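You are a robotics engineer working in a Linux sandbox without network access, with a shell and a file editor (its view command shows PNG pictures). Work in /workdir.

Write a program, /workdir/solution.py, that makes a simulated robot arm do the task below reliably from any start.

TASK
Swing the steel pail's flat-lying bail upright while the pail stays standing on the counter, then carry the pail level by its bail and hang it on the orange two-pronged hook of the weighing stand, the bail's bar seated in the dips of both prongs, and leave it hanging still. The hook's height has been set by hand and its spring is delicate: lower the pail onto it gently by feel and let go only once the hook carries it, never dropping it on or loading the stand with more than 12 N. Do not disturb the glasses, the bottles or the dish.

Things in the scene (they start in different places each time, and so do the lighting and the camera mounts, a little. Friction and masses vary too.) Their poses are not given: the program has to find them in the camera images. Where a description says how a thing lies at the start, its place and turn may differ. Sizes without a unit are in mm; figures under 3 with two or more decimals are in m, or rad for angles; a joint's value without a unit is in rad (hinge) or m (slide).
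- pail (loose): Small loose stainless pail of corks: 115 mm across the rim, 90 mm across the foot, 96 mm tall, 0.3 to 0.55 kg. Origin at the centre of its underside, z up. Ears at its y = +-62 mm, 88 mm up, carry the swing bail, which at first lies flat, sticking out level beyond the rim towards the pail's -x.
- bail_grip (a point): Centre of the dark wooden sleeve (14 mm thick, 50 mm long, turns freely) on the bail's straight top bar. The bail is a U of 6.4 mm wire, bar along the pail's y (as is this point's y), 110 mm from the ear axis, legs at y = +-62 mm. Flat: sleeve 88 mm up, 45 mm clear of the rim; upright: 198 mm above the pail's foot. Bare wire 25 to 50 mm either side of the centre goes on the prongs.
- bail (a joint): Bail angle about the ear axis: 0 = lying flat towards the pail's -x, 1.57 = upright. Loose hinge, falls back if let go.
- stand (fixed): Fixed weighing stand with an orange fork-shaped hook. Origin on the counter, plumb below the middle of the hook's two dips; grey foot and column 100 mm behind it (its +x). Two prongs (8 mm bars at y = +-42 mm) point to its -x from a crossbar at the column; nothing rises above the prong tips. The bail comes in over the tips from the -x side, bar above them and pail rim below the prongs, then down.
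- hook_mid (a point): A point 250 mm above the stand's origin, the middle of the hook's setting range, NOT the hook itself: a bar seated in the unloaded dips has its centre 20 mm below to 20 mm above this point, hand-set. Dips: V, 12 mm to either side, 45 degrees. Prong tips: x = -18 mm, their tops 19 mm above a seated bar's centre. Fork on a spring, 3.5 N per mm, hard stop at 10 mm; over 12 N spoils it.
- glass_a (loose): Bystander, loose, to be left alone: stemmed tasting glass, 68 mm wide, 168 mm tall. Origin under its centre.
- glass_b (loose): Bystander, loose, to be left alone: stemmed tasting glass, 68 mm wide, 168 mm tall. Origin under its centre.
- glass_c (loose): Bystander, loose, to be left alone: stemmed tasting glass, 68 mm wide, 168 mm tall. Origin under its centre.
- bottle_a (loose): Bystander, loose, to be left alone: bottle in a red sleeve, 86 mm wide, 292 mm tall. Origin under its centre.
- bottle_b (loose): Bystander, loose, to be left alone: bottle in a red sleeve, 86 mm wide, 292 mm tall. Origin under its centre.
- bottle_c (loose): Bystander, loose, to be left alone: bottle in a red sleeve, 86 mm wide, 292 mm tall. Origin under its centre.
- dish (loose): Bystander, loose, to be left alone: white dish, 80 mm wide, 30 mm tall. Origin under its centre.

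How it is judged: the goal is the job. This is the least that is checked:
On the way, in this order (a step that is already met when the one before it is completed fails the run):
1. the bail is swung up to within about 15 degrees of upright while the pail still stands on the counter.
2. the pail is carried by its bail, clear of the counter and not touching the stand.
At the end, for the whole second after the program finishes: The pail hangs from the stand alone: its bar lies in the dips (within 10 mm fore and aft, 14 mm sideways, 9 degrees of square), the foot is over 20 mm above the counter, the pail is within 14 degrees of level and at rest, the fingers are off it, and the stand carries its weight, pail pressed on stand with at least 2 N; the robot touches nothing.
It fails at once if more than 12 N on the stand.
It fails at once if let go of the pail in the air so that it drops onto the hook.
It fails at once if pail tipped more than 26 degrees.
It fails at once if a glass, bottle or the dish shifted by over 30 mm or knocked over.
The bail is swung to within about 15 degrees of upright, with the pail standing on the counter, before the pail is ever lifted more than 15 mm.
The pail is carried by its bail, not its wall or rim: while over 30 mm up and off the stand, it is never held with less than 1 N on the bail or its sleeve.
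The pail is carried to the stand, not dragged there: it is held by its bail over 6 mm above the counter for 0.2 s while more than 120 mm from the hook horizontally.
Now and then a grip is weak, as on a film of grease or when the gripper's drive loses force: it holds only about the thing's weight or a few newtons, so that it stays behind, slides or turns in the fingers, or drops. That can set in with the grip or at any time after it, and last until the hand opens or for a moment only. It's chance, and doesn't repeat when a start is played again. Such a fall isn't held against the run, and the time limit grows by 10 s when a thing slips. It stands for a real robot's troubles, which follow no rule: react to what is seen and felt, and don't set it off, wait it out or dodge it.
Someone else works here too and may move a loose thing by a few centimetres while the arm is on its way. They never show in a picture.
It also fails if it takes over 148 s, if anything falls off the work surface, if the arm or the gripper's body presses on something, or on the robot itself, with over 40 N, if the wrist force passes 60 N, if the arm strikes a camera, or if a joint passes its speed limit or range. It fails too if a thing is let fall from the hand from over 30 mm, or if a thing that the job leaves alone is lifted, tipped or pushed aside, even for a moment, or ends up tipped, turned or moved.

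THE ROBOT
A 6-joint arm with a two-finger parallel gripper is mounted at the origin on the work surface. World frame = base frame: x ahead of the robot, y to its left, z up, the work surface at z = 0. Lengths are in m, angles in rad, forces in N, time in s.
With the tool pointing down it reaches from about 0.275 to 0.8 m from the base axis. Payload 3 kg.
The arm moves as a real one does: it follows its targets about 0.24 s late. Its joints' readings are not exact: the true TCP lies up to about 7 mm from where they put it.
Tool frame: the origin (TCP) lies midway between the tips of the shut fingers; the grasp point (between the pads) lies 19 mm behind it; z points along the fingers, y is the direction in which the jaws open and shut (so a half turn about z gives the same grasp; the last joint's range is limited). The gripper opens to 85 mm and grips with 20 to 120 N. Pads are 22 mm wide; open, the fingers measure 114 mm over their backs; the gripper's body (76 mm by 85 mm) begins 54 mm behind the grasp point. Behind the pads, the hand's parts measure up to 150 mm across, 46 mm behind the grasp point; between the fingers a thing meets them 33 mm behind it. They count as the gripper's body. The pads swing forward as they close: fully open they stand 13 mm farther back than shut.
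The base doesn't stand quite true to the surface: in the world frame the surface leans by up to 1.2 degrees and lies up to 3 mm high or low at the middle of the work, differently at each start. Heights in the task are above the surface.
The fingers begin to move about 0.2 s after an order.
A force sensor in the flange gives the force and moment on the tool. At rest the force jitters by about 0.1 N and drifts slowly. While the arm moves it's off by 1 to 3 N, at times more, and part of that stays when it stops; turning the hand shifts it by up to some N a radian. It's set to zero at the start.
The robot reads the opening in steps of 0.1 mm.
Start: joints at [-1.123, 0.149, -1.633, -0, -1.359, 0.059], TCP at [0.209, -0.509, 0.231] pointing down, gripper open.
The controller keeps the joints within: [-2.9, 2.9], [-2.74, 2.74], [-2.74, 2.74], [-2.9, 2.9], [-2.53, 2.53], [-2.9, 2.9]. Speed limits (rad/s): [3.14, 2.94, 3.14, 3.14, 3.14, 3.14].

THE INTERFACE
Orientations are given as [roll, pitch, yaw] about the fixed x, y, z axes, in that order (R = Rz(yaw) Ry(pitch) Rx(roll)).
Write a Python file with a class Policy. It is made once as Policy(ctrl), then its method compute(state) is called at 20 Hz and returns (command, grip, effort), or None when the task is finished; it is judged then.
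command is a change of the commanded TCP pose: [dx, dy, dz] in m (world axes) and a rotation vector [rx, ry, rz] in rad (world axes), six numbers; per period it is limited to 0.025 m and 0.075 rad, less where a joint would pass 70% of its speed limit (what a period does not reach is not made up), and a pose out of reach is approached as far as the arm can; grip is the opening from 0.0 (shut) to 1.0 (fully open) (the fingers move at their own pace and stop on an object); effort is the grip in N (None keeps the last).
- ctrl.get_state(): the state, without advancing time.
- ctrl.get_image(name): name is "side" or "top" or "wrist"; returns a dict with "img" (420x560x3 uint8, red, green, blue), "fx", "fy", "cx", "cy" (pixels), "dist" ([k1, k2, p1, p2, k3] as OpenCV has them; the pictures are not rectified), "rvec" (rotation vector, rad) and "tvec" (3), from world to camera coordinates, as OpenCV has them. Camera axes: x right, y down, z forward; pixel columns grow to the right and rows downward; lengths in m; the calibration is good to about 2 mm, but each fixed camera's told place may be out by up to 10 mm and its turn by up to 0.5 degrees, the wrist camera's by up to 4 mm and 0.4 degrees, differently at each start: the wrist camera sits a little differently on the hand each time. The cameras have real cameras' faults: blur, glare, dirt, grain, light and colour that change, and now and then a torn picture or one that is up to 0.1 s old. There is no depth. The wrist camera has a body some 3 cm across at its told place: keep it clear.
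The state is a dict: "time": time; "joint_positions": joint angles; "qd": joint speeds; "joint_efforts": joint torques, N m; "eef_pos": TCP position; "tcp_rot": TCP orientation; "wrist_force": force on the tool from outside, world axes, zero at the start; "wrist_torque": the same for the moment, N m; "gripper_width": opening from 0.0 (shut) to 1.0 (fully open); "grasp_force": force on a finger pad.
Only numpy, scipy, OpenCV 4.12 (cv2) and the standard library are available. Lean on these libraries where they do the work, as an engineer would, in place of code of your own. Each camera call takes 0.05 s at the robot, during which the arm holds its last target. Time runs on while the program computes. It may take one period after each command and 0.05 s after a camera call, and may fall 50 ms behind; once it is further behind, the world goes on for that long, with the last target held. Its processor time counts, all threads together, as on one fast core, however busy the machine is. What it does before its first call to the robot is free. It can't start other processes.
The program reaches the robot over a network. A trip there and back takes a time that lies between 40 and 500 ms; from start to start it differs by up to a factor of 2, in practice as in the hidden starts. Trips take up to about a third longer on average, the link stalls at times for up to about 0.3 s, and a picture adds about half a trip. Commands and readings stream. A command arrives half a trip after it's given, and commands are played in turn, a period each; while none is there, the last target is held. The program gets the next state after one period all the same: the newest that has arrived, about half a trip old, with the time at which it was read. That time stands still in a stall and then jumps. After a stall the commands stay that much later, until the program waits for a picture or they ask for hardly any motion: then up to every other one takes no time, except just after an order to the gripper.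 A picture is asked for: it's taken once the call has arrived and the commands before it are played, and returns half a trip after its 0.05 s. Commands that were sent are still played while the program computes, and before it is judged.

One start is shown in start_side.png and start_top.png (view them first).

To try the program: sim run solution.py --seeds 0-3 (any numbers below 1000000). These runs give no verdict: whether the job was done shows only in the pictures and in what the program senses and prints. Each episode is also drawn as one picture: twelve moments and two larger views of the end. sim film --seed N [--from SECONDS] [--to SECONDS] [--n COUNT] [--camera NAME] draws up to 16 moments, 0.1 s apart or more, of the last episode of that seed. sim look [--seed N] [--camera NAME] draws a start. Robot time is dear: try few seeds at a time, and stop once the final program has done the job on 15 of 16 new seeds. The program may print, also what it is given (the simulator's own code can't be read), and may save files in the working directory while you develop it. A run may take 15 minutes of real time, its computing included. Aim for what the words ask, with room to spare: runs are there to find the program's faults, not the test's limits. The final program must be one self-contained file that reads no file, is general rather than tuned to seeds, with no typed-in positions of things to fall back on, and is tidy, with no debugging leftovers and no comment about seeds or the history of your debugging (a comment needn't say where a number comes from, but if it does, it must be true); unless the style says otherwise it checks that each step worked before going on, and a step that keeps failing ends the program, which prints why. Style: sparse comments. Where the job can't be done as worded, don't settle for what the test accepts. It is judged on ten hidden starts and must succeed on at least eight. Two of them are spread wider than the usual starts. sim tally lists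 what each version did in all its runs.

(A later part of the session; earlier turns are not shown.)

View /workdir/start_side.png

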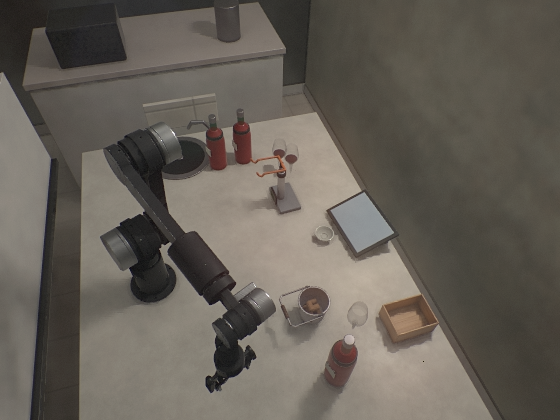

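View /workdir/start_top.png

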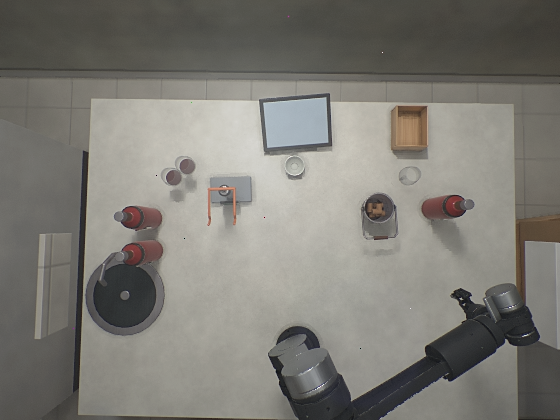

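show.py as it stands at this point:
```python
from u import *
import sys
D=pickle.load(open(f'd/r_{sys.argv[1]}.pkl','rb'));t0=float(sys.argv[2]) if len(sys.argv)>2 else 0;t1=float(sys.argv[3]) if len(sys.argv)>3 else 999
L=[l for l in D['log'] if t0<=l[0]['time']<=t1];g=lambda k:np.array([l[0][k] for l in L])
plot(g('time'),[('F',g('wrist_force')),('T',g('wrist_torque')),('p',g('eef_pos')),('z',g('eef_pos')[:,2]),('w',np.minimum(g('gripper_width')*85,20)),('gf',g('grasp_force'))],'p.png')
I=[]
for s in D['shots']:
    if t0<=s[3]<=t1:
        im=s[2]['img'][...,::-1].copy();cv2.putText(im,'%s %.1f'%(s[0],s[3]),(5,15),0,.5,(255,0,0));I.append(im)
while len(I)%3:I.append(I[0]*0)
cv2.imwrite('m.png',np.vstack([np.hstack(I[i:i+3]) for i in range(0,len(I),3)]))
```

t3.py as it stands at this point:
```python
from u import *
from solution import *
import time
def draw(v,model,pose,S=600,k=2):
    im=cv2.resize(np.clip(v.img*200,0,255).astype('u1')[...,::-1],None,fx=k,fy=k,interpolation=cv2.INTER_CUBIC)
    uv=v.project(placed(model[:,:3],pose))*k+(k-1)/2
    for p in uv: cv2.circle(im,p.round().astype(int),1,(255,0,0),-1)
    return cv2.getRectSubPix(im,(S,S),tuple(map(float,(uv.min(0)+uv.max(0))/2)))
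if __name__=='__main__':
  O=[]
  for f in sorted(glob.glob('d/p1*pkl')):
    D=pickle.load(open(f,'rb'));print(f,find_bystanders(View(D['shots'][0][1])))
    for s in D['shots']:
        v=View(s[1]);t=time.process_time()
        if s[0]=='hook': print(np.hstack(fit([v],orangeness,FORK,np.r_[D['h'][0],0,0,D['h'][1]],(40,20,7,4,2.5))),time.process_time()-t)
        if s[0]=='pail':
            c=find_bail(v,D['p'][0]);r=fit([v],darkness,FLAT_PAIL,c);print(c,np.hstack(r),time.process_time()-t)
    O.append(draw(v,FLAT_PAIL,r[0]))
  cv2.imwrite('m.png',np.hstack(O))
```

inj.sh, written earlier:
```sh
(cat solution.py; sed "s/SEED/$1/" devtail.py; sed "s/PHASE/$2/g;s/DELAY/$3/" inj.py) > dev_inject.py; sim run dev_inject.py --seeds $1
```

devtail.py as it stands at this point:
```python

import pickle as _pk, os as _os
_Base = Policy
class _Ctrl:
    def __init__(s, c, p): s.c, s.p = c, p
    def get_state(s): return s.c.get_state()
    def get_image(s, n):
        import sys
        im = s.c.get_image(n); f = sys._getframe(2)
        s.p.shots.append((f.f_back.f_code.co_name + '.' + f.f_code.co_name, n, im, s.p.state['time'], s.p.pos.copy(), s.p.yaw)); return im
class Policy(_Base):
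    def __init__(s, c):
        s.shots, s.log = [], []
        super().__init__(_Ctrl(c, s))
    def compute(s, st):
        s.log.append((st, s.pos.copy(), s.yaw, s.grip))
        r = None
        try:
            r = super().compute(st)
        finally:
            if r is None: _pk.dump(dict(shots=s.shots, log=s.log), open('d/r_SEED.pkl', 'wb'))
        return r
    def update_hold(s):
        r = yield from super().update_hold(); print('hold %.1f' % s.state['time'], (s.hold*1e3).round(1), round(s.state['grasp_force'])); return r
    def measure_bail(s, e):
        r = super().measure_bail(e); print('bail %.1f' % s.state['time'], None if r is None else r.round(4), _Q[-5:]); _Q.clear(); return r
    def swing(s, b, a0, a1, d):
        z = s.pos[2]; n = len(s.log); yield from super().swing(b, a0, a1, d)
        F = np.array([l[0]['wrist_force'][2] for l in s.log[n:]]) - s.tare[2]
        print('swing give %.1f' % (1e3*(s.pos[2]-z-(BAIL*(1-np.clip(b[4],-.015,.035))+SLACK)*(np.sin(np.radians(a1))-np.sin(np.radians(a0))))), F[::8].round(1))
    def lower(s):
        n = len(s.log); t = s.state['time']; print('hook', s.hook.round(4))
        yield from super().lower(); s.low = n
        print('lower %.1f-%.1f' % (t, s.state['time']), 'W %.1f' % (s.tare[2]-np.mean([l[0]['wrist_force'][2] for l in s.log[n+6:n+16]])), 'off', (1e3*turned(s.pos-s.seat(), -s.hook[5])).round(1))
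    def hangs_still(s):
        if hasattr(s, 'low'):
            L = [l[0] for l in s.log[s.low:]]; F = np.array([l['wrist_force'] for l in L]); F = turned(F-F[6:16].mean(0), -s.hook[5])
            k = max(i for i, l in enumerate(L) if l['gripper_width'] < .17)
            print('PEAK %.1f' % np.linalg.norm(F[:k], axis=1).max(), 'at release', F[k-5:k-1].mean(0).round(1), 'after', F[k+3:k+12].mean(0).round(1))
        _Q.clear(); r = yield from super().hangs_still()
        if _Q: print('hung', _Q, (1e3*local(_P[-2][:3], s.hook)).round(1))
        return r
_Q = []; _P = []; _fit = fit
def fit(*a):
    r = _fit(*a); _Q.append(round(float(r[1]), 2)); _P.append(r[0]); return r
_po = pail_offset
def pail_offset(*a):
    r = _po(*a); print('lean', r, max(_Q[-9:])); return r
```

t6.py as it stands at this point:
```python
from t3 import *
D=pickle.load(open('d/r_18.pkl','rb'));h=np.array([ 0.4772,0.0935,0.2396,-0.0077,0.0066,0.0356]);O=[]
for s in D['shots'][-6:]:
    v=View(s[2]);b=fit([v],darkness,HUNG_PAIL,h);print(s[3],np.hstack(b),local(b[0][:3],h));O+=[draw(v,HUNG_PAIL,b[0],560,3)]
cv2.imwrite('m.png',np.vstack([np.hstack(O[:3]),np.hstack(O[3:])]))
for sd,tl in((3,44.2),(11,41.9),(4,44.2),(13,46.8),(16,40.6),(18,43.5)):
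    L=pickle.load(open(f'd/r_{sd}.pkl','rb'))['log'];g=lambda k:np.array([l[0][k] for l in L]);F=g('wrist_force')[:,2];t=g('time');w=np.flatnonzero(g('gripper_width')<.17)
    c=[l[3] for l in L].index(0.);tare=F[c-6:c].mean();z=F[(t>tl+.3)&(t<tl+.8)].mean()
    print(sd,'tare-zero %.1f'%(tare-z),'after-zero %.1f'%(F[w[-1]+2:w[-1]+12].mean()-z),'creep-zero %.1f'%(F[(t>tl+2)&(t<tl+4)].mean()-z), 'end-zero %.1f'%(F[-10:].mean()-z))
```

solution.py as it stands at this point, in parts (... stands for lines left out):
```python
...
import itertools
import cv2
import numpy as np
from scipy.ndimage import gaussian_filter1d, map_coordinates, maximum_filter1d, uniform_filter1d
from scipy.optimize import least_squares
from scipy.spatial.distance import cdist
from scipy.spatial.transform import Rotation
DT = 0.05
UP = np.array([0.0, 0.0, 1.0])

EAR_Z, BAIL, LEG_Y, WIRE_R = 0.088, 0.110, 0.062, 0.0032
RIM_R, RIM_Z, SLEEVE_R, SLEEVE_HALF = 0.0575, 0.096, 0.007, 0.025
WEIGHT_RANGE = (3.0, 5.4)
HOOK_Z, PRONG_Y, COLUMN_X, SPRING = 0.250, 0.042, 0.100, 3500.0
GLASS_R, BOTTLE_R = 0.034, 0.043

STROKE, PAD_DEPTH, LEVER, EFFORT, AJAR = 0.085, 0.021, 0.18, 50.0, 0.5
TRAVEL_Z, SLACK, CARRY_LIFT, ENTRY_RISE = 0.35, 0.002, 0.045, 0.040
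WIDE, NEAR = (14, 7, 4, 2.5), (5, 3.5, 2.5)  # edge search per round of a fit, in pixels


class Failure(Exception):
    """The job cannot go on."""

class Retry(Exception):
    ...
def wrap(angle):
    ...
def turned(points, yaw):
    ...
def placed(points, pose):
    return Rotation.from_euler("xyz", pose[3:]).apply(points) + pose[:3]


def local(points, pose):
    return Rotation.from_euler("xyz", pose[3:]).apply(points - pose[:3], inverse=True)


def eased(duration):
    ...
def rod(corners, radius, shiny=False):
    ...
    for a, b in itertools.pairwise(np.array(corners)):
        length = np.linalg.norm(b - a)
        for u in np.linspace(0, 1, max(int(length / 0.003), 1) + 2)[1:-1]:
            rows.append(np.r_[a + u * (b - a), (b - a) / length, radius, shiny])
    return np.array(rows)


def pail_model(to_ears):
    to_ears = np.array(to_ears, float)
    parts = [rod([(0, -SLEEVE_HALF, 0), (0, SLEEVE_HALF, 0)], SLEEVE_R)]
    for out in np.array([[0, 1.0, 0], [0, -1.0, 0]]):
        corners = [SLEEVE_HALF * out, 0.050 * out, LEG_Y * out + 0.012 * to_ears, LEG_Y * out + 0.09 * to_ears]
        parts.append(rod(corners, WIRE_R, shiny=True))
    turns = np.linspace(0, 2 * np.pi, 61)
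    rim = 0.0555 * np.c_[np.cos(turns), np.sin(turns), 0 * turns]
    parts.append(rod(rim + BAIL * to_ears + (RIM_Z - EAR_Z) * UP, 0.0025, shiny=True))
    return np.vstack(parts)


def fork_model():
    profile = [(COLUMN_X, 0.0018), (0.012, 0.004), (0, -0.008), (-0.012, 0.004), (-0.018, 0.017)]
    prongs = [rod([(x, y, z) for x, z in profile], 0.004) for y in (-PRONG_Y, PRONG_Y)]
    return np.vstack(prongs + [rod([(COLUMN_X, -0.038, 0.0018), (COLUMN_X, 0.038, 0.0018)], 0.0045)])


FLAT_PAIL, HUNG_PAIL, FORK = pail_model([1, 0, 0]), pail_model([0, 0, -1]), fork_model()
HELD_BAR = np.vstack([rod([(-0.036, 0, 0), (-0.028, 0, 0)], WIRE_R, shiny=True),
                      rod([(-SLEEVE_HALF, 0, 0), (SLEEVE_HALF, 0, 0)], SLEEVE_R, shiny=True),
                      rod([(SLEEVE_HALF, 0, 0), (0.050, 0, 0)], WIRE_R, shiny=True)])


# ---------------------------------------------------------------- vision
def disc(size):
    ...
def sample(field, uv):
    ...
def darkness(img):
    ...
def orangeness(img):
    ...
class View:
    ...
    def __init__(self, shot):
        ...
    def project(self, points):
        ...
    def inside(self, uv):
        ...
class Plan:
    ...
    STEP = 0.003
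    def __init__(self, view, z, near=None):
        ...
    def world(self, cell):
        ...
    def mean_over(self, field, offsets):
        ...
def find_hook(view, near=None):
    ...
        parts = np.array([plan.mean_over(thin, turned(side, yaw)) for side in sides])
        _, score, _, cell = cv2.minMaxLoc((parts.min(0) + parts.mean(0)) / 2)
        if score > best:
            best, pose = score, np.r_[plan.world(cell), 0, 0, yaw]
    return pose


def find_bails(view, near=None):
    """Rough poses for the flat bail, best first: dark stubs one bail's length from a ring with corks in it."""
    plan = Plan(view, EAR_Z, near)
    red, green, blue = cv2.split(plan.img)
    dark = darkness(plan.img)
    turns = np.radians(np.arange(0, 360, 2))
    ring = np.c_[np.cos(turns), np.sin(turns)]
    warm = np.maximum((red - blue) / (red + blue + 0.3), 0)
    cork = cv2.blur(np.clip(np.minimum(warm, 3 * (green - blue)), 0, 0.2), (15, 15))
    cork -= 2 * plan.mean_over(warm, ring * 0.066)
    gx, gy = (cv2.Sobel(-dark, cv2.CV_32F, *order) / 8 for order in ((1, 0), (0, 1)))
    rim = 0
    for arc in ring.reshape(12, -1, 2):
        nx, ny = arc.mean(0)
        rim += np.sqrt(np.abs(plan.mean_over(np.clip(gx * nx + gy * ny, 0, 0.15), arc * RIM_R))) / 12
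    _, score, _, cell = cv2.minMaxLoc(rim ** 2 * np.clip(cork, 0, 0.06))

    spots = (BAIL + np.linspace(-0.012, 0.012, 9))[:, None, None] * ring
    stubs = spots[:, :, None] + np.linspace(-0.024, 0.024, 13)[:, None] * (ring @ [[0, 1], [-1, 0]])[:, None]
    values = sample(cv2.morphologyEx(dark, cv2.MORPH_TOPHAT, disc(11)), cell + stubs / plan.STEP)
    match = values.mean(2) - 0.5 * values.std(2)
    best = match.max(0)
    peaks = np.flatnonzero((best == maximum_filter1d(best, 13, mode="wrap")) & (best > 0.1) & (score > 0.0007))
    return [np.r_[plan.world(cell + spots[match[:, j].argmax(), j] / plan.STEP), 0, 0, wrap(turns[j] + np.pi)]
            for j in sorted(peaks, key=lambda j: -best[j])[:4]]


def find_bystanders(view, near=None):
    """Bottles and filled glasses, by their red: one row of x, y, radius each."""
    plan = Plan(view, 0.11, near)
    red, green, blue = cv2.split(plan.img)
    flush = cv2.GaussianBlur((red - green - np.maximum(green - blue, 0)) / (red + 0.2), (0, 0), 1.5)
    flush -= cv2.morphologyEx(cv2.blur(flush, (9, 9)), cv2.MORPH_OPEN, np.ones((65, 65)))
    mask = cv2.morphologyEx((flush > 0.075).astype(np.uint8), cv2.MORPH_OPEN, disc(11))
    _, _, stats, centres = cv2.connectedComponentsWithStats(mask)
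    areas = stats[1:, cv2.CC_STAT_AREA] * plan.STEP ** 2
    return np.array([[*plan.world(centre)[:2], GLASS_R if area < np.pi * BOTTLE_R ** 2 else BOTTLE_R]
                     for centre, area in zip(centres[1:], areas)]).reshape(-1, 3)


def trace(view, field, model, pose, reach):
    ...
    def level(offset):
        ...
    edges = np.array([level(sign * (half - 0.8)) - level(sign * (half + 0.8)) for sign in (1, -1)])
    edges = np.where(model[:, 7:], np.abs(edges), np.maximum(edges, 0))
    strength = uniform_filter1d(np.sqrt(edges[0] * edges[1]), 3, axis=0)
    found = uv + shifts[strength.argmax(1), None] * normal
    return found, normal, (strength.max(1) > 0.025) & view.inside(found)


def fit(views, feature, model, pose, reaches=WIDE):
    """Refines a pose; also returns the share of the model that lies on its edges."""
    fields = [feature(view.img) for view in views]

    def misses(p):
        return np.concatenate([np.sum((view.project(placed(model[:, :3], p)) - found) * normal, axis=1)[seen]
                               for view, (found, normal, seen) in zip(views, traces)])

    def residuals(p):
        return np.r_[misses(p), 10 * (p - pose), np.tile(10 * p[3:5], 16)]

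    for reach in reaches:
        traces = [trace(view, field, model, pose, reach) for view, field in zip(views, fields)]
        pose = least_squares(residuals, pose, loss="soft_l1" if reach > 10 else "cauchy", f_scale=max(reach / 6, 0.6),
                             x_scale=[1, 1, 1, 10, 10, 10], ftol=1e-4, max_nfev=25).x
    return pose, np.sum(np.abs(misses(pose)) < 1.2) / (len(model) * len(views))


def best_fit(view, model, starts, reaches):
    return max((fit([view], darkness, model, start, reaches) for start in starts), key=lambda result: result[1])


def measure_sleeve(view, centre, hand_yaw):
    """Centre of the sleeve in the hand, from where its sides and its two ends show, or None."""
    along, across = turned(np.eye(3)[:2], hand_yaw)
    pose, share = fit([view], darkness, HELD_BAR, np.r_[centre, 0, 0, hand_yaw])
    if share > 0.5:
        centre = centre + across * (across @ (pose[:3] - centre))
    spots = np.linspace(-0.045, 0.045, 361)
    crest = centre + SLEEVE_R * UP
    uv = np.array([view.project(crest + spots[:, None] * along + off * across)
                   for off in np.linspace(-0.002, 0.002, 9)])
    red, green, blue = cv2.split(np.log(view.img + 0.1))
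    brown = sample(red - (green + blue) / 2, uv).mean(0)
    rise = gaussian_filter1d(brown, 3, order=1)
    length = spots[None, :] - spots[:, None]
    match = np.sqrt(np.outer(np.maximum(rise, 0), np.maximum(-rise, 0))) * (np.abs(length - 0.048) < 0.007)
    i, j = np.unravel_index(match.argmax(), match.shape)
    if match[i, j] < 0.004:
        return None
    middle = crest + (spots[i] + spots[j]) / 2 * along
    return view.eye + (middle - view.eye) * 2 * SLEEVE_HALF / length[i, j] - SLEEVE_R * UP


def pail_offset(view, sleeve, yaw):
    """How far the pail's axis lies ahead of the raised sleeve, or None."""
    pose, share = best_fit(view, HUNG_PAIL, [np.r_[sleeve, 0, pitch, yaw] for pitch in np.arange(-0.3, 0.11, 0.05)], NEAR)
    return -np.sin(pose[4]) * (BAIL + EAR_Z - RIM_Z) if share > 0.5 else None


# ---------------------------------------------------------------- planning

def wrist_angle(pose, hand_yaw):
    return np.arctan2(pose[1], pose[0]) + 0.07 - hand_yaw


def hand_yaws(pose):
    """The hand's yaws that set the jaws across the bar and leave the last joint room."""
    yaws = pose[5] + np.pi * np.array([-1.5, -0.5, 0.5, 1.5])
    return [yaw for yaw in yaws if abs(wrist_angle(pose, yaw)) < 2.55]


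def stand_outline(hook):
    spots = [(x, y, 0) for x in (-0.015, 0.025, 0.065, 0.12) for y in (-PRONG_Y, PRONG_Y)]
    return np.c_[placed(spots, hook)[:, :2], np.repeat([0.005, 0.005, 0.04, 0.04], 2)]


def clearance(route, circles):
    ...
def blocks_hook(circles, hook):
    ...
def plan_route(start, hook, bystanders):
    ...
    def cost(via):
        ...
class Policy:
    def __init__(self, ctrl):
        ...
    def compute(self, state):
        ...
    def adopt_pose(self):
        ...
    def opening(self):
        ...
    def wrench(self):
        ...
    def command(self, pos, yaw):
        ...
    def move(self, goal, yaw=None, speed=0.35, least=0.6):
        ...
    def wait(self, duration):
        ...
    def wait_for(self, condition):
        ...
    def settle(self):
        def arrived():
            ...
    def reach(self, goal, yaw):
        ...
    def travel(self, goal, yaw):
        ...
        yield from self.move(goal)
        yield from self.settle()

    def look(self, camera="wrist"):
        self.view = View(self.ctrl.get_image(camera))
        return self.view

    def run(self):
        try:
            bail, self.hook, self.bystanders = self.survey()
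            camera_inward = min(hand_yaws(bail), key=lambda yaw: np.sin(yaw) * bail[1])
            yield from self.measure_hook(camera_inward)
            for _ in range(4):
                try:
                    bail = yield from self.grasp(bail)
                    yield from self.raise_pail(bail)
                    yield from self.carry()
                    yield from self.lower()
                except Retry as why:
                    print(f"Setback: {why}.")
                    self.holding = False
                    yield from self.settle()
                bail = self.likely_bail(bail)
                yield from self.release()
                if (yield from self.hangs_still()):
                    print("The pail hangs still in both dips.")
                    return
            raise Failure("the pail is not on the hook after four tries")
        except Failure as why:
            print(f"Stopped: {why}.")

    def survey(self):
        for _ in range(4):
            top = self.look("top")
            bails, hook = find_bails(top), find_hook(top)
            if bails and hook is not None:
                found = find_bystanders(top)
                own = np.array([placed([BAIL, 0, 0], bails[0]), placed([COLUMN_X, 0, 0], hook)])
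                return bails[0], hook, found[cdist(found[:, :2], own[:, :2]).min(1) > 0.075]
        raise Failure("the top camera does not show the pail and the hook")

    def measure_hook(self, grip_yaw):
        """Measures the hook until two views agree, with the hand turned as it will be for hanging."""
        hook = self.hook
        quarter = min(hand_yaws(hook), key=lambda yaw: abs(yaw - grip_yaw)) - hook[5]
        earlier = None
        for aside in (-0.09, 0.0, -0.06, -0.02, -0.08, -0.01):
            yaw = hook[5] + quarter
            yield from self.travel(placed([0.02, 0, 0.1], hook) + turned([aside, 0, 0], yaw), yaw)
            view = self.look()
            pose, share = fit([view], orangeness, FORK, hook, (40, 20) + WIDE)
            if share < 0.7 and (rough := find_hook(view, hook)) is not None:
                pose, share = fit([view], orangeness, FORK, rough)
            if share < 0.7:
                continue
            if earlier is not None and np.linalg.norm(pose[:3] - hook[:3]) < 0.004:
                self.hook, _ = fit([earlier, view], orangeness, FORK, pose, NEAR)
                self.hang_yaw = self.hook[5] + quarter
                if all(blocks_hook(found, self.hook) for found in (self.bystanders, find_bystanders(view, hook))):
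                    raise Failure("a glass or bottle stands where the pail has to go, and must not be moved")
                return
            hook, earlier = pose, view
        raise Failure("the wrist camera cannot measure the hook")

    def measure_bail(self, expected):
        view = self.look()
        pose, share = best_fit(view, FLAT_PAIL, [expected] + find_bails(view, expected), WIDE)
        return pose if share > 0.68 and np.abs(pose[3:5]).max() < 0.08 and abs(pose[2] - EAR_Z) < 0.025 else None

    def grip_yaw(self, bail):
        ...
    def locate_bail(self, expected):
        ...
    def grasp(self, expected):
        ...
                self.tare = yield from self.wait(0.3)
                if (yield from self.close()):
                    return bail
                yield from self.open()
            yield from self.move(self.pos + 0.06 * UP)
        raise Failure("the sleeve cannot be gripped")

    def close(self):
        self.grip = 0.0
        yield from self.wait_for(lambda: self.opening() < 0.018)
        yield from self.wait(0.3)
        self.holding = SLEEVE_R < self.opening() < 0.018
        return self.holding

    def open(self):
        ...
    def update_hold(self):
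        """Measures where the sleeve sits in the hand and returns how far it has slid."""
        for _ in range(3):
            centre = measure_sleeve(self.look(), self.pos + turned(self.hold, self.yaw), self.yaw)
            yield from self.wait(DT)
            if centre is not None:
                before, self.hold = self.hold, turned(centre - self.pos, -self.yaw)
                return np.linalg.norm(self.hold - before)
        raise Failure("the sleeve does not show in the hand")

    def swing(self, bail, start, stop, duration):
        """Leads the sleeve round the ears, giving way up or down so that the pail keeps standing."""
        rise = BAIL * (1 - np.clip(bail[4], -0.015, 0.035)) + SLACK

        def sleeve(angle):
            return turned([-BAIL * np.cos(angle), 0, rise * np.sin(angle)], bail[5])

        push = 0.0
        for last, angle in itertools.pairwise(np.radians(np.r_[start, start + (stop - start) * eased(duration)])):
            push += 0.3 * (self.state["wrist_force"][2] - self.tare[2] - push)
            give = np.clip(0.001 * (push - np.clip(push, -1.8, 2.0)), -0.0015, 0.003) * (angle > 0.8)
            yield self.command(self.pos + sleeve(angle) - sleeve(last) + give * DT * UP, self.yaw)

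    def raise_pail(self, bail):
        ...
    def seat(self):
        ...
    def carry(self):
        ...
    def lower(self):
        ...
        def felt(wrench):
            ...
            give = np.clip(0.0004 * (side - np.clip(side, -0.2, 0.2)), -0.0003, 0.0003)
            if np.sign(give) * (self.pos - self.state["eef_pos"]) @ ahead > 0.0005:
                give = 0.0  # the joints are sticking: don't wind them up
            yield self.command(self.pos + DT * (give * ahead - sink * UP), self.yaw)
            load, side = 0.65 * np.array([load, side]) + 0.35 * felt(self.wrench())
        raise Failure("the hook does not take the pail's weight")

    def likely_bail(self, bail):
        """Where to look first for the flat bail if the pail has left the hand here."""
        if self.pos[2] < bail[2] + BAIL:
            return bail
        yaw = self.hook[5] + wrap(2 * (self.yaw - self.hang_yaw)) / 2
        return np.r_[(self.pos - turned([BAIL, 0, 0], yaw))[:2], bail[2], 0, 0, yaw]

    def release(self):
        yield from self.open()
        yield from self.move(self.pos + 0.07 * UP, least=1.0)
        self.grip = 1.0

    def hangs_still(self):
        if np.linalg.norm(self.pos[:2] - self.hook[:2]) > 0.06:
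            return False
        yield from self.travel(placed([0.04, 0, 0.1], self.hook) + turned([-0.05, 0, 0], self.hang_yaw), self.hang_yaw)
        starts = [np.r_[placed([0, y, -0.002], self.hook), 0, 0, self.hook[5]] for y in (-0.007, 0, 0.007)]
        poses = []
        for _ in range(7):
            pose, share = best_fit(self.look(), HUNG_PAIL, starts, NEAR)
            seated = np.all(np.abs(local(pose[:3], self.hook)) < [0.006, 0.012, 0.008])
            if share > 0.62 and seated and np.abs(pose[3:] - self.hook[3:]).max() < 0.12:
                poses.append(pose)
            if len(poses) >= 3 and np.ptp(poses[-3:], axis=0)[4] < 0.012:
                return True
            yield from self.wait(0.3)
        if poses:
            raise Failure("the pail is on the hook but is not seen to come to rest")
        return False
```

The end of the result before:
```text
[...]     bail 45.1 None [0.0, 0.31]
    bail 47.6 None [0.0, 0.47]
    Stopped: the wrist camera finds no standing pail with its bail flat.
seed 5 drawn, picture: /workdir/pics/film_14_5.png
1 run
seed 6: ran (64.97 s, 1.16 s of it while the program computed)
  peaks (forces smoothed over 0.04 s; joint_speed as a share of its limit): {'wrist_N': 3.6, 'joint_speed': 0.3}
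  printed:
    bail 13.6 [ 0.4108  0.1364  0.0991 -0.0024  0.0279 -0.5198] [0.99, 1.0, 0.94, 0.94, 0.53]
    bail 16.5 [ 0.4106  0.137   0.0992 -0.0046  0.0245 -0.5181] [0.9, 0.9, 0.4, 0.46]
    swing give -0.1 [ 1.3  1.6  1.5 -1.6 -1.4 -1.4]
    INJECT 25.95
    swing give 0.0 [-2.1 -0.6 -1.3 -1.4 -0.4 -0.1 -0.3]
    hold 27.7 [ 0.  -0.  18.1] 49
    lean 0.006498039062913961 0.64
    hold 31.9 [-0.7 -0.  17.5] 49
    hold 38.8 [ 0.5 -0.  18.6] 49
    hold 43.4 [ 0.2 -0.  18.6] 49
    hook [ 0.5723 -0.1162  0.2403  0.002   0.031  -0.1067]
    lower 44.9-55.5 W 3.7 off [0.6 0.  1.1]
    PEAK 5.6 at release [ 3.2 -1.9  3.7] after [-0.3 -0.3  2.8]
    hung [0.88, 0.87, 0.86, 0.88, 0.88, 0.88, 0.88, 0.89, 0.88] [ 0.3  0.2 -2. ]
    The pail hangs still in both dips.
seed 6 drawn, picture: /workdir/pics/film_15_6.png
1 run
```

```bash
cd /workdir; python3 show.py 5 33; sim film --seed 5 --from 32.8 --to 35.5 --n 12 --camera side
```

View /workdir/m.png

```text
picture: /workdir/pics/part_0_5.png
```

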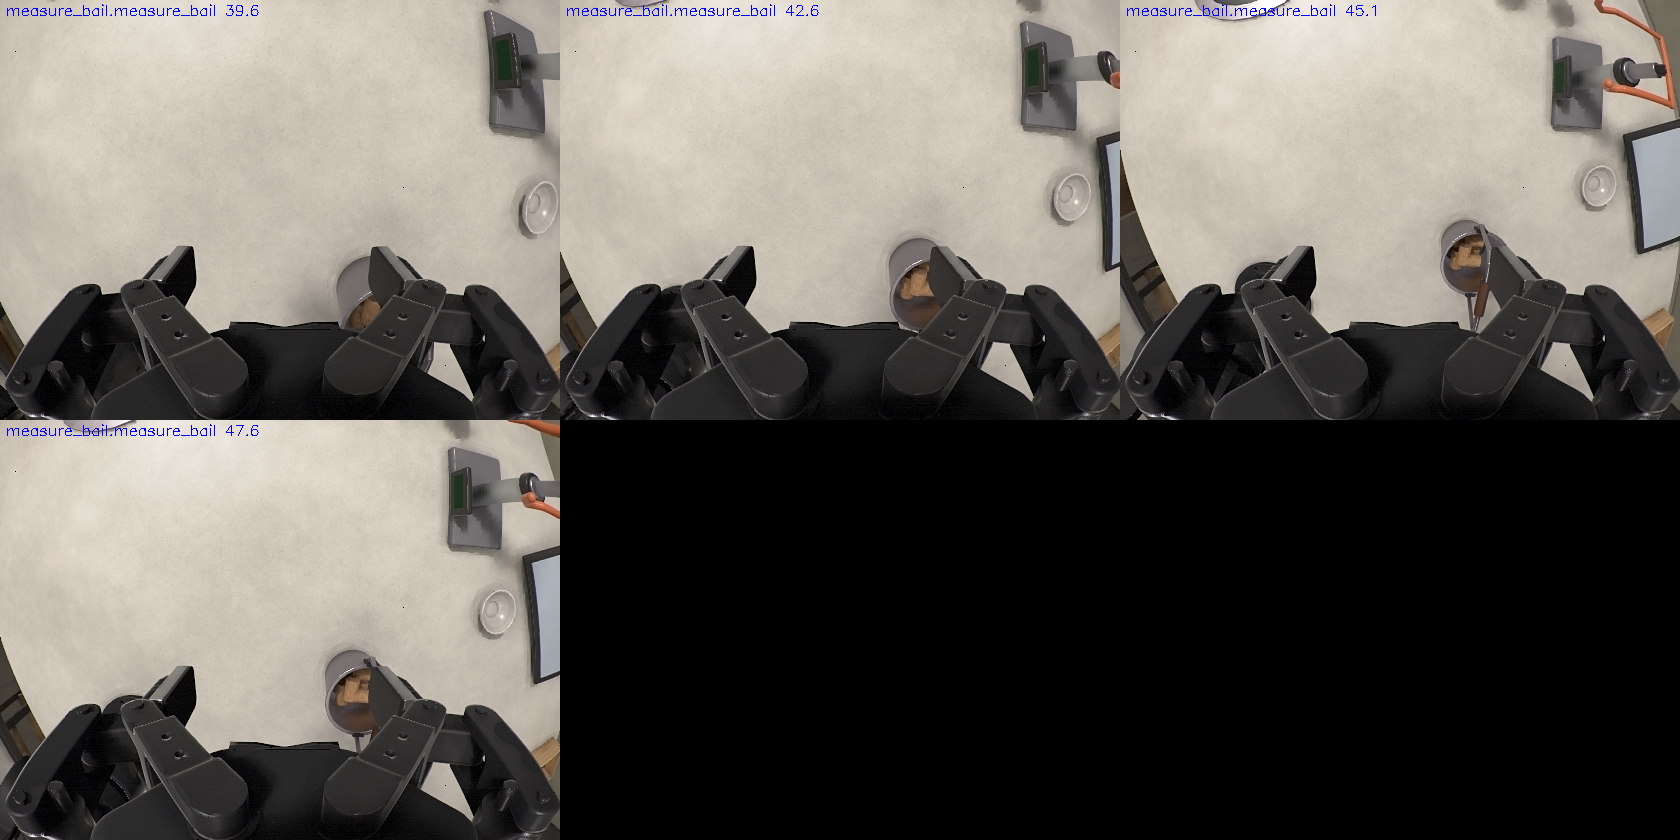

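```bash
cd /workdir; python3 - <<'E'
s=open('solution.py').read()
def R(a,b):
    global s
    assert a in s,a
    s=s.replace(a,b)
def B(a,b,new):
    global s
    i=s.index(a);j=s.index(b,i);s=s[:i]+new+s[j:]
B("A pose is",'"""\nimport','''A pose is [x, y, z, roll, pitch, yaw]. The hook's origin is the middle of a seated bar, and so is a
hanging pail's. A standing pail's origin lies between its ears, and its pose ends with the bail's angle.
''')
R('pose[3:]).apply','pose[3:6]).apply')
B("def pail_model(","def fork_model",'''def bail_model():
    wires = [rod([(-BAIL, s * SLEEVE_HALF, 0), (-BAIL, s * 0.050, 0), (0.012 - BAIL, s * LEG_Y, 0), (-0.02, s * LEG_Y, 0)],
                 WIRE_R, shiny=True) for s in (1, -1)]
    return np.vstack([rod([(-BAIL, -SLEEVE_HALF, 0), (-BAIL, SLEEVE_HALF, 0)], SLEEVE_R)] + wires)


def rim_model():
    turns = np.linspace(0, 2 * np.pi, 61)
    return rod([(0.0555 * np.cos(t), 0.0555 * np.sin(t), RIM_Z - EAR_Z) for t in turns], 0.0025, shiny=True)


def pail_model(angle):
    swung = Rotation.from_euler("y", angle)
    return np.vstack([np.c_[swung.apply(FLAT_BAIL[:, :3]), swung.apply(FLAT_BAIL[:, 3:6]), FLAT_BAIL[:, 6:]], RIM])


def sleeve_of(pail):
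    return placed([-BAIL * np.cos(pail[6]), 0, BAIL * np.sin(pail[6])], pail)


''')
B("FLAT_PAIL, HUNG_PAIL, FORK =","HELD_BAR",'''FLAT_BAIL, RIM, FORK = bail_model(), rim_model(), fork_model()
HUNG_PAIL = pail_model(np.pi / 2) - np.r_[BAIL * UP, np.zeros(5)]
''')
R('''def find_bails(view, near=None):
    """Rough poses for the flat bail, best first: dark stubs one bail's length from a ring with corks in it."""''','''def find_pail(view, near=None):
    """The centre of a ring with corks in it, or None, and poses for a flat bail beside it, best first."""''')
R('''np.clip(cork, 0, 0.06))

''','''np.clip(cork, 0, 0.06))
    if score < 0.0005:
        return None, []

''')
B("    peaks = np.flat","def find_bystanders",'''    peaks = np.flatnonzero((best == maximum_filter1d(best, 13, mode="wrap")) & (best > 0.1))
    poses = []
    for j in sorted(peaks, key=lambda j: -best[j])[:4]:
        ears = plan.world(cell + (spots[match[:, j].argmax(), j] - BAIL * ring[j]) / plan.STEP)
        poses.append(np.r_[ears, 0, 0, wrap(turns[j] + np.pi), 0])
    return plan.world(cell), poses


''')
B("def fit(","def best_fit",'''def fit(views, feature, model, pose, reaches=WIDE):
    """Refines a pose and also returns the share of the model that lies on its edges.

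    The model is an array of rod samples, or a function that makes one from the bail's angle.
    """
    fields = [feature(view.img) for view in views]

    def rods(p):
        return model(p[6]) if callable(model) else model

    def misses(p):
        points = placed(rods(p)[:, :3], p)
        return np.concatenate([np.sum((view.project(points) - found) * normal, axis=1)[seen]
                               for view, (found, normal, seen) in zip(views, traces)])

    def residuals(p):
        # The pull towards level is split up so that the robust loss does not cap it.
        return np.r_[misses(p), 10 * (p - pose), np.tile(10 * p[3:5], 16)]

    for reach in reaches:
        traces = [trace(view, field, rods(pose), pose, reach) for view, field in zip(views, fields)]
        pose = least_squares(residuals, pose, loss="soft_l1" if reach > 10 else "cauchy", f_scale=max(reach / 6, 0.6),
                             x_scale=[1, 1, 1, 10, 10, 10, 10][:len(pose)], ftol=1e-4, max_nfev=25).x
    return pose, np.sum(np.abs(misses(pose)) < 1.2) / (len(rods(pose)) * len(views))


''')
R("def measure_sleeve(",'''def measure_pail(view, expected):
    """Pose of the standing pail, or None. Its bail lies flat, unless a slip has left it standing."""
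    def best(model, starts):
        fits = [fit([view], darkness, model, start) for start in starts]
        standing = [(pose, share) for pose, share in fits
                    if share > 0.7 and np.abs(pose[3:5]).max() < 0.08 and abs(pose[2] - EAR_Z) < 0.025]
        return max(standing, key=lambda result: result[1], default=(None, 0))

    centre, flat = find_pail(view, expected)
    pose, share = best(pail_model(0), flat + [np.r_[expected[:6], 0]])
    around = expected[:3] if centre is None else np.r_[centre[:2], expected[2]]
    raised = [np.r_[around, 0, 0, expected[5] + turn, angle]
              for turn in (-0.25, 0, 0.25) for angle in np.radians(np.arange(63, 150, 9))]
    for starts in ([expected], raised):
        if share < 0.8 and expected[6] > 0.5:
            pose, share = max((pose, share), best(pail_model, starts), key=lambda result: result[1])
    return pose


def measure_sleeve(''')
B("    def run(self)","    def measure_hook",'''    def run(self):
        try:
            pail, self.hook, self.bystanders = self.survey()
            camera_inward = min(hand_yaws(sleeve_of(pail), pail[5]), key=lambda yaw: np.sin(yaw) * pail[1])
            yield from self.measure_hook(camera_inward)
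            for _ in range(4):
                pail = yield from self.grasp(pail)
                try:
                    yield from self.raise_pail(pail)
                    yield from self.carry()
                    yield from self.lower()
                except Retry as why:
                    print(f"Setback: {why}.")
                pail = self.likely_pail(pail)
                yield from self.release()
                if (yield from self.hangs_still()):
                    print("The pail hangs still in both dips.")
                    return
            raise Failure("the pail is not on the hook after four tries")
        except Failure as why:
            print(f"Stopped: {why}.")

    def survey(self):
        for _ in range(4):
            top = self.look("top")
            (centre, pails), hook = find_pail(top), find_hook(top)
            if pails and hook is not None:
                found = find_bystanders(top)
                own = np.array([centre, placed([COLUMN_X, 0, 0], hook)])
                return pails[0], hook, found[cdist(found[:, :2], own[:, :2]).min(1) > 0.075]
        raise Failure("the top camera does not show the pail and the hook")

''')
R("hand_yaws(hook)","hand_yaws(hook, hook[5])")
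B("def wrist_angle","def stand_outline",'''def hand_yaws(point, yaw):
    """The hand's yaws that set the jaws across a bar at this point and leave the last joint room."""
    bearing = np.arctan2(point[1], point[0]) + 0.07
    return [hand for hand in yaw + np.pi * np.arange(-2.5, 3) if abs(bearing - hand) < 2.55]


''')
B("    def measure_bail(","    def close(",'''    def grip_yaw(self, pail):
        return min(hand_yaws(sleeve_of(pail), pail[5]), key=lambda yaw: abs(yaw - self.yaw))

    def locate_pail(self, expected):
        for aside, height in ((-0.03, 0.13), (-0.09, 0.2), (0.0, 0.17), (-0.05, 0.24)):
            yaw = self.grip_yaw(expected)
            above = np.append(placed([-0.06, 0, 0], expected)[:2], sleeve_of(expected)[2] + height)
            above[:2] *= max(1, MIN_REACH / np.hypot(*above[:2]))
            yield from self.travel(above + turned([aside, 0, 0], yaw), yaw)
            if (pail := measure_pail(self.look(), expected)) is not None:
                return pail
        raise Failure("the wrist camera finds no standing pail")

    def grasp(self, expected):
        """Grips the sleeve, looking again at each stage since the pail may be moved meanwhile."""
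        pail = yield from self.locate_pail(expected)
        for _ in range(6):
            if clearance([sleeve_of(pail), pail], stand_outline(self.hook)[:4]) < -0.005:
                raise Failure("the pail is too far under the hook to lift it by its bail")
            if np.hypot(*sleeve_of(pail)[:2]) < MIN_REACH - 0.04:
                raise Failure("the bail lies too near the robot's base")
            self.grip, yaw = AJAR, self.grip_yaw(pail)
            hover = sleeve_of(pail) + turned([-0.025, 0, 0.04], yaw)
            yield from (self.travel if abs(yaw - self.yaw) > 1 else self.reach)(hover, yaw)
            if (seen := measure_pail(self.look(), pail)) is None:
                pail = yield from self.locate_pail(pail)
                continue
            shift = np.linalg.norm(sleeve_of(seen) - sleeve_of(pail))
            pail, yaw = seen, yaw + wrap(2 * (seen[5] - pail[5])) / 2
            if shift > 0.008:
                yield from self.move(sleeve_of(pail) + 0.03 * UP, yaw)
            yield from self.reach(sleeve_of(pail) - turned(HOLD, yaw), yaw)
            bar, share = fit([self.look()], darkness, HELD_BAR, np.r_[sleeve_of(pail), 0, 0, yaw])
            centre = measure_sleeve(self.view, sleeve_of(pail), yaw)
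            if centre is not None and np.linalg.norm((centre - sleeve_of(pail))[:2]) < 0.007:
                self.hold = turned(centre - self.pos, -yaw)
                self.tare = yield from self.wait(0.3)
                if (yield from self.close()):
                    return pail
                yield from self.open()
            yield from self.move(self.pos + 0.06 * UP)
        raise Failure("the sleeve cannot be gripped")

'''.replace('''            bar, share = fit([self.look()], darkness, HELD_BAR, np.r_[sleeve_of(pail), 0, 0, yaw])
            centre = measure_sleeve(self.view,''','''            centre = measure_sleeve(self.look(),'''))
B("    def swing(","    def seat(",'''    def swing(self, pail, start, stop, duration):
        """Leads the sleeve round the ears, giving way up or down so that the pail keeps standing."""
        def sleeve(angle):
            return sleeve_of(np.r_[pail[:3], 0, np.clip(pail[4], -0.015, 0.035), pail[5], angle]) + SLACK * np.sin(angle) * UP

        push = 0.0
        for last, angle in itertools.pairwise(np.r_[start, start + (stop - start) * eased(duration)]):
            push += 0.3 * (self.state["wrist_force"][2] - self.tare[2] - push)
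            give = np.clip(0.001 * (push - np.clip(push, -2.2, 1.6)), -0.0015, 0.003) * (angle > 0.8)
            yield self.command(self.pos + sleeve(angle) - sleeve(last) + give * DT * UP, self.yaw)

    def raise_pail(self, pail):
        if pail[6] < STEEP:
            yield from self.swing(pail, pail[6], STEEP, 2.0)
        start = max(pail[6], STEEP)
        yield from self.swing(pail, start, UPRIGHT, 0.5 + 4.5 * abs(UPRIGHT - start))
        yield from self.settle()
        yield from self.update_hold()
        standing = self.pos + turned(self.hold, self.yaw)
        lean = pail_offset(self.view, standing, pail[5])
        if lean is None:
            lean = pail_offset(self.look(), standing, pail[5])
        if lean is None or abs(lean) > 0.035:
            yield from self.swing(pail, UPRIGHT, 0.06, 3.0)
            raise Retry("the bail is not seen upright over the pail")
        yield from self.move(self.pos + turned([lean, 0, lean ** 2 / (2 * BAIL) + 0.001], pail[5]), least=0.8)
        yield from self.move(self.pos + CARRY_LIFT * UP, least=1.6)
        yield from self.settle()
        slid = yield from self.update_hold()
        weight = (self.tare - (yield from self.wait(0.3)))[2]
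        if slid > 0.004 or self.hold[2] < 0.008 or weight < 1.0:
            yield from self.move(standing - turned(self.hold, self.yaw) + 0.001 * UP, least=1.6)
            yield from self.swing(pail, UPRIGHT, 0.06, 3.0)
            raise Retry("the grip does not hold the pail firmly")

''')
B("    def likely_bail(","    def hangs_still",'''    def likely_pail(self, pail):
        """Where to look first if the pail has just left the hand; its bail may still be standing."""
        here = self.state["eef_pos"]
        if here[2] < pail[2] + BAIL:
            return np.r_[pail[:6], np.pi / 2]
        yaw = self.hook[5] + wrap(2 * (self.state["tcp_rot"][2] - self.hang_yaw)) / 2
        return np.r_[here[:2], pail[2], 0, 0, yaw, np.pi / 2]

    def release(self):
        yield from self.open()
        yield from self.move(self.pos + 0.07 * UP, least=1.2)
        self.grip = 1.0

''')
R("STROKE, PAD_DEPTH, LEVER, EFFORT, AJAR = 0.085, 0.021, 0.18, 50.0, 0.5","""STROKE, MIN_REACH, LEVER, EFFORT, AJAR = 0.085, 0.275, 0.18, 50.0, 0.5
HOLD = np.array([0.003, 0, 0.020])  # sleeve from the TCP: a little towards the camera, so that both ends show
STEEP, UPRIGHT = np.radians([60, 86])""")
R("0.35, 0.002,","0.35, 0.0023,")
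open('solution.py','w').write(s)
d=open('devtail.py').read()
i=d.index("    def measure_bail");j=d.index("    def lower")
d=d[:i]+'''    def swing(s, b, a0, a1, d):
        n = len(s.log); yield from super().swing(b, a0, a1, d)
        F = np.array([l[0]['wrist_force'][2] for l in s.log[n:]]) - s.tare[2]
        print('swing', (s.hold*1e3).round(1), F[::8].round(1))
'''+d[j:]+'''_mp = measure_pail
def measure_pail(*a):
    _Q.clear(); r = _mp(*a); print('pail', None if r is None else r.round(4), len(_Q), sorted(_Q)[-3:]); return r
np.set_printoptions(suppress=True, linewidth=150)
'''
d=d.replace("print('hung', _Q,","print('hung', len(_Q), max(_Q),")
open('devtail.py','w').write(d)
E
cat > t7.py <<'E'
from t3 import *
for sd in (5,4,18):
  D=pickle.load(open(f'd/r_{sd}.pkl','rb'))
  c,P=find_pail(View(D['shots'][0][2]));e=P[0]
  for s in D['shots'][3:5]:
    e=measure_pail(View(s[2]),e);print(e,sleeve_of(e))
  s=D['shots'][5];print(turned(measure_sleeve(View(s[2]),sleeve_of(e),s[5])-sleeve_of(e),-s[5]))
D=pickle.load(open(f'd/r_5.pkl','rb'));l=[l for l in D['log'] if l[0]['gripper_width']<.08][0][0];e=np.r_[l['eef_pos'][:2],.083,0,0,l['tcp_rot'][2]-np.pi/2,1.57];print(e)
for s in D['shots'][-4:]:
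    t=time.process_time();print(find_pail(View(s[2]),e)[0],measure_pail(View(s[2]),e),time.process_time()-t)
E
python3 t7.py && bash inj.sh 5 carry 2.0
```

```text
[ 0.4602 -0.2894  0.0813  0.0019  0.0192 -0.2932  0.    ] [ 0.3549 -0.2576  0.0835]
[ 0.4607 -0.2891  0.0816  0.016   0.0191 -0.289   0.    ] [ 0.3553 -0.2578  0.0837]
[ 0.0002 -0.0002 -0.0048]
[ 0.6353  0.1771  0.0888 -0.0077  0.0299 -0.6254  0.    ] [0.5461 0.2414 0.0921]
[ 0.6356  0.1781  0.0893 -0.0057  0.0233 -0.6215  0.    ] [0.5462 0.2421 0.0918]
[0.0014 0.0003 0.0006]
[ 0.6229 -0.1459  0.0961  0.0038  0.008  -0.498   0.    ] [ 0.5263 -0.0934  0.0969]
[ 0.6536 -0.1291  0.0974  0.0074 -0.0045 -0.497   0.    ] [ 0.5569 -0.0767  0.0969]
[ 0.0011  0.0003 -0.0012]
[ 0.4239  0.0889  0.083   0.      0.     -0.2892  1.57  ]
[0.4059 0.0499 0.088 ] None 1.656892246
[0.3999 0.0409 0.088 ] None 1.6597760170000004
[0.4179 0.0079 0.088 ] [ 0.4158  0.0143  0.0858  0.0024  0.0029 -0.3701  1.4222] 1.5036983199999998
[0.4209 0.0079 0.088 ] None 1.4520520669999994
seed 5: ran (94.86 s, 2.76 s of it while the program computed)
  peaks (forces smoothed over 0.04 s; joint_speed as a share of its limit): {'wrist_N': 26.54, 'joint_speed': 0.26}
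  printed:
    pail [ 0.4603 -0.2892  0.0811  0.0054  0.0246 -0.2923  0.    ] 3 [0.44, 0.94, 0.95]
    pail [ 0.4607 -0.2891  0.0815  0.0155  0.0191 -0.2893  0.    ] 3 [0.48, 0.91, 0.91]
    swing [ 4.3 -0.1 19.4] [ 1.5  1.7  0.8 -1.4 -2.9 -0.6]
    swing [ 4.3 -0.1 19.4] [-1.3 -1.3 -2.7 -3.  -0.7  4.   4.9]
    hold 26.8 [ 3.8  0.  17.7] 49
    lean 0.006106326053529556 0.75
    hold 30.7 [ 4.4  0.  18.8] 49
    INJECT 32.9
    Setback: the sleeve slipped out of the fingers.
    pail [ 0.4206  0.008   0.0836 -0.0008  0.0007 -0.1576  1.4908] 32 [0.89, 0.89, 0.9]
    pail [ 0.4204  0.0092  0.0843  0.0085  0.0039 -0.1615  1.4838] 4 [0.42, 0.43, 0.87]
    swing [ 3.8 -0.  21.7] [4.4 4.4]
    hold 48.7 [ 2.9  3.1 18.2] 50
    lean 0.0064927477016602005 0.65
    hold 52.6 [ 1.7  3.1 17.7] 49
    hold 59.0 [ 3.1  3.1 20.5] 49
    hold 63.9 [ 4.   0.3 21.7] 49
    hook [ 0.5728  0.2813  0.2727  0.0143  0.0222 -0.2813]
    lower 65.5-86.9 W 4.6 off [-0.7 -0.  -0.9]
    PEAK 5.8 at release [ 1.  -0.4  5.3] after [-0.  -0.3  3.5]
    hung 9 0.88 [-0.  -0.9 -2.1]
    The pail hangs still in both dips.
seed 5 drawn, picture: /workdir/pics/film_16_5.png
1 run
```

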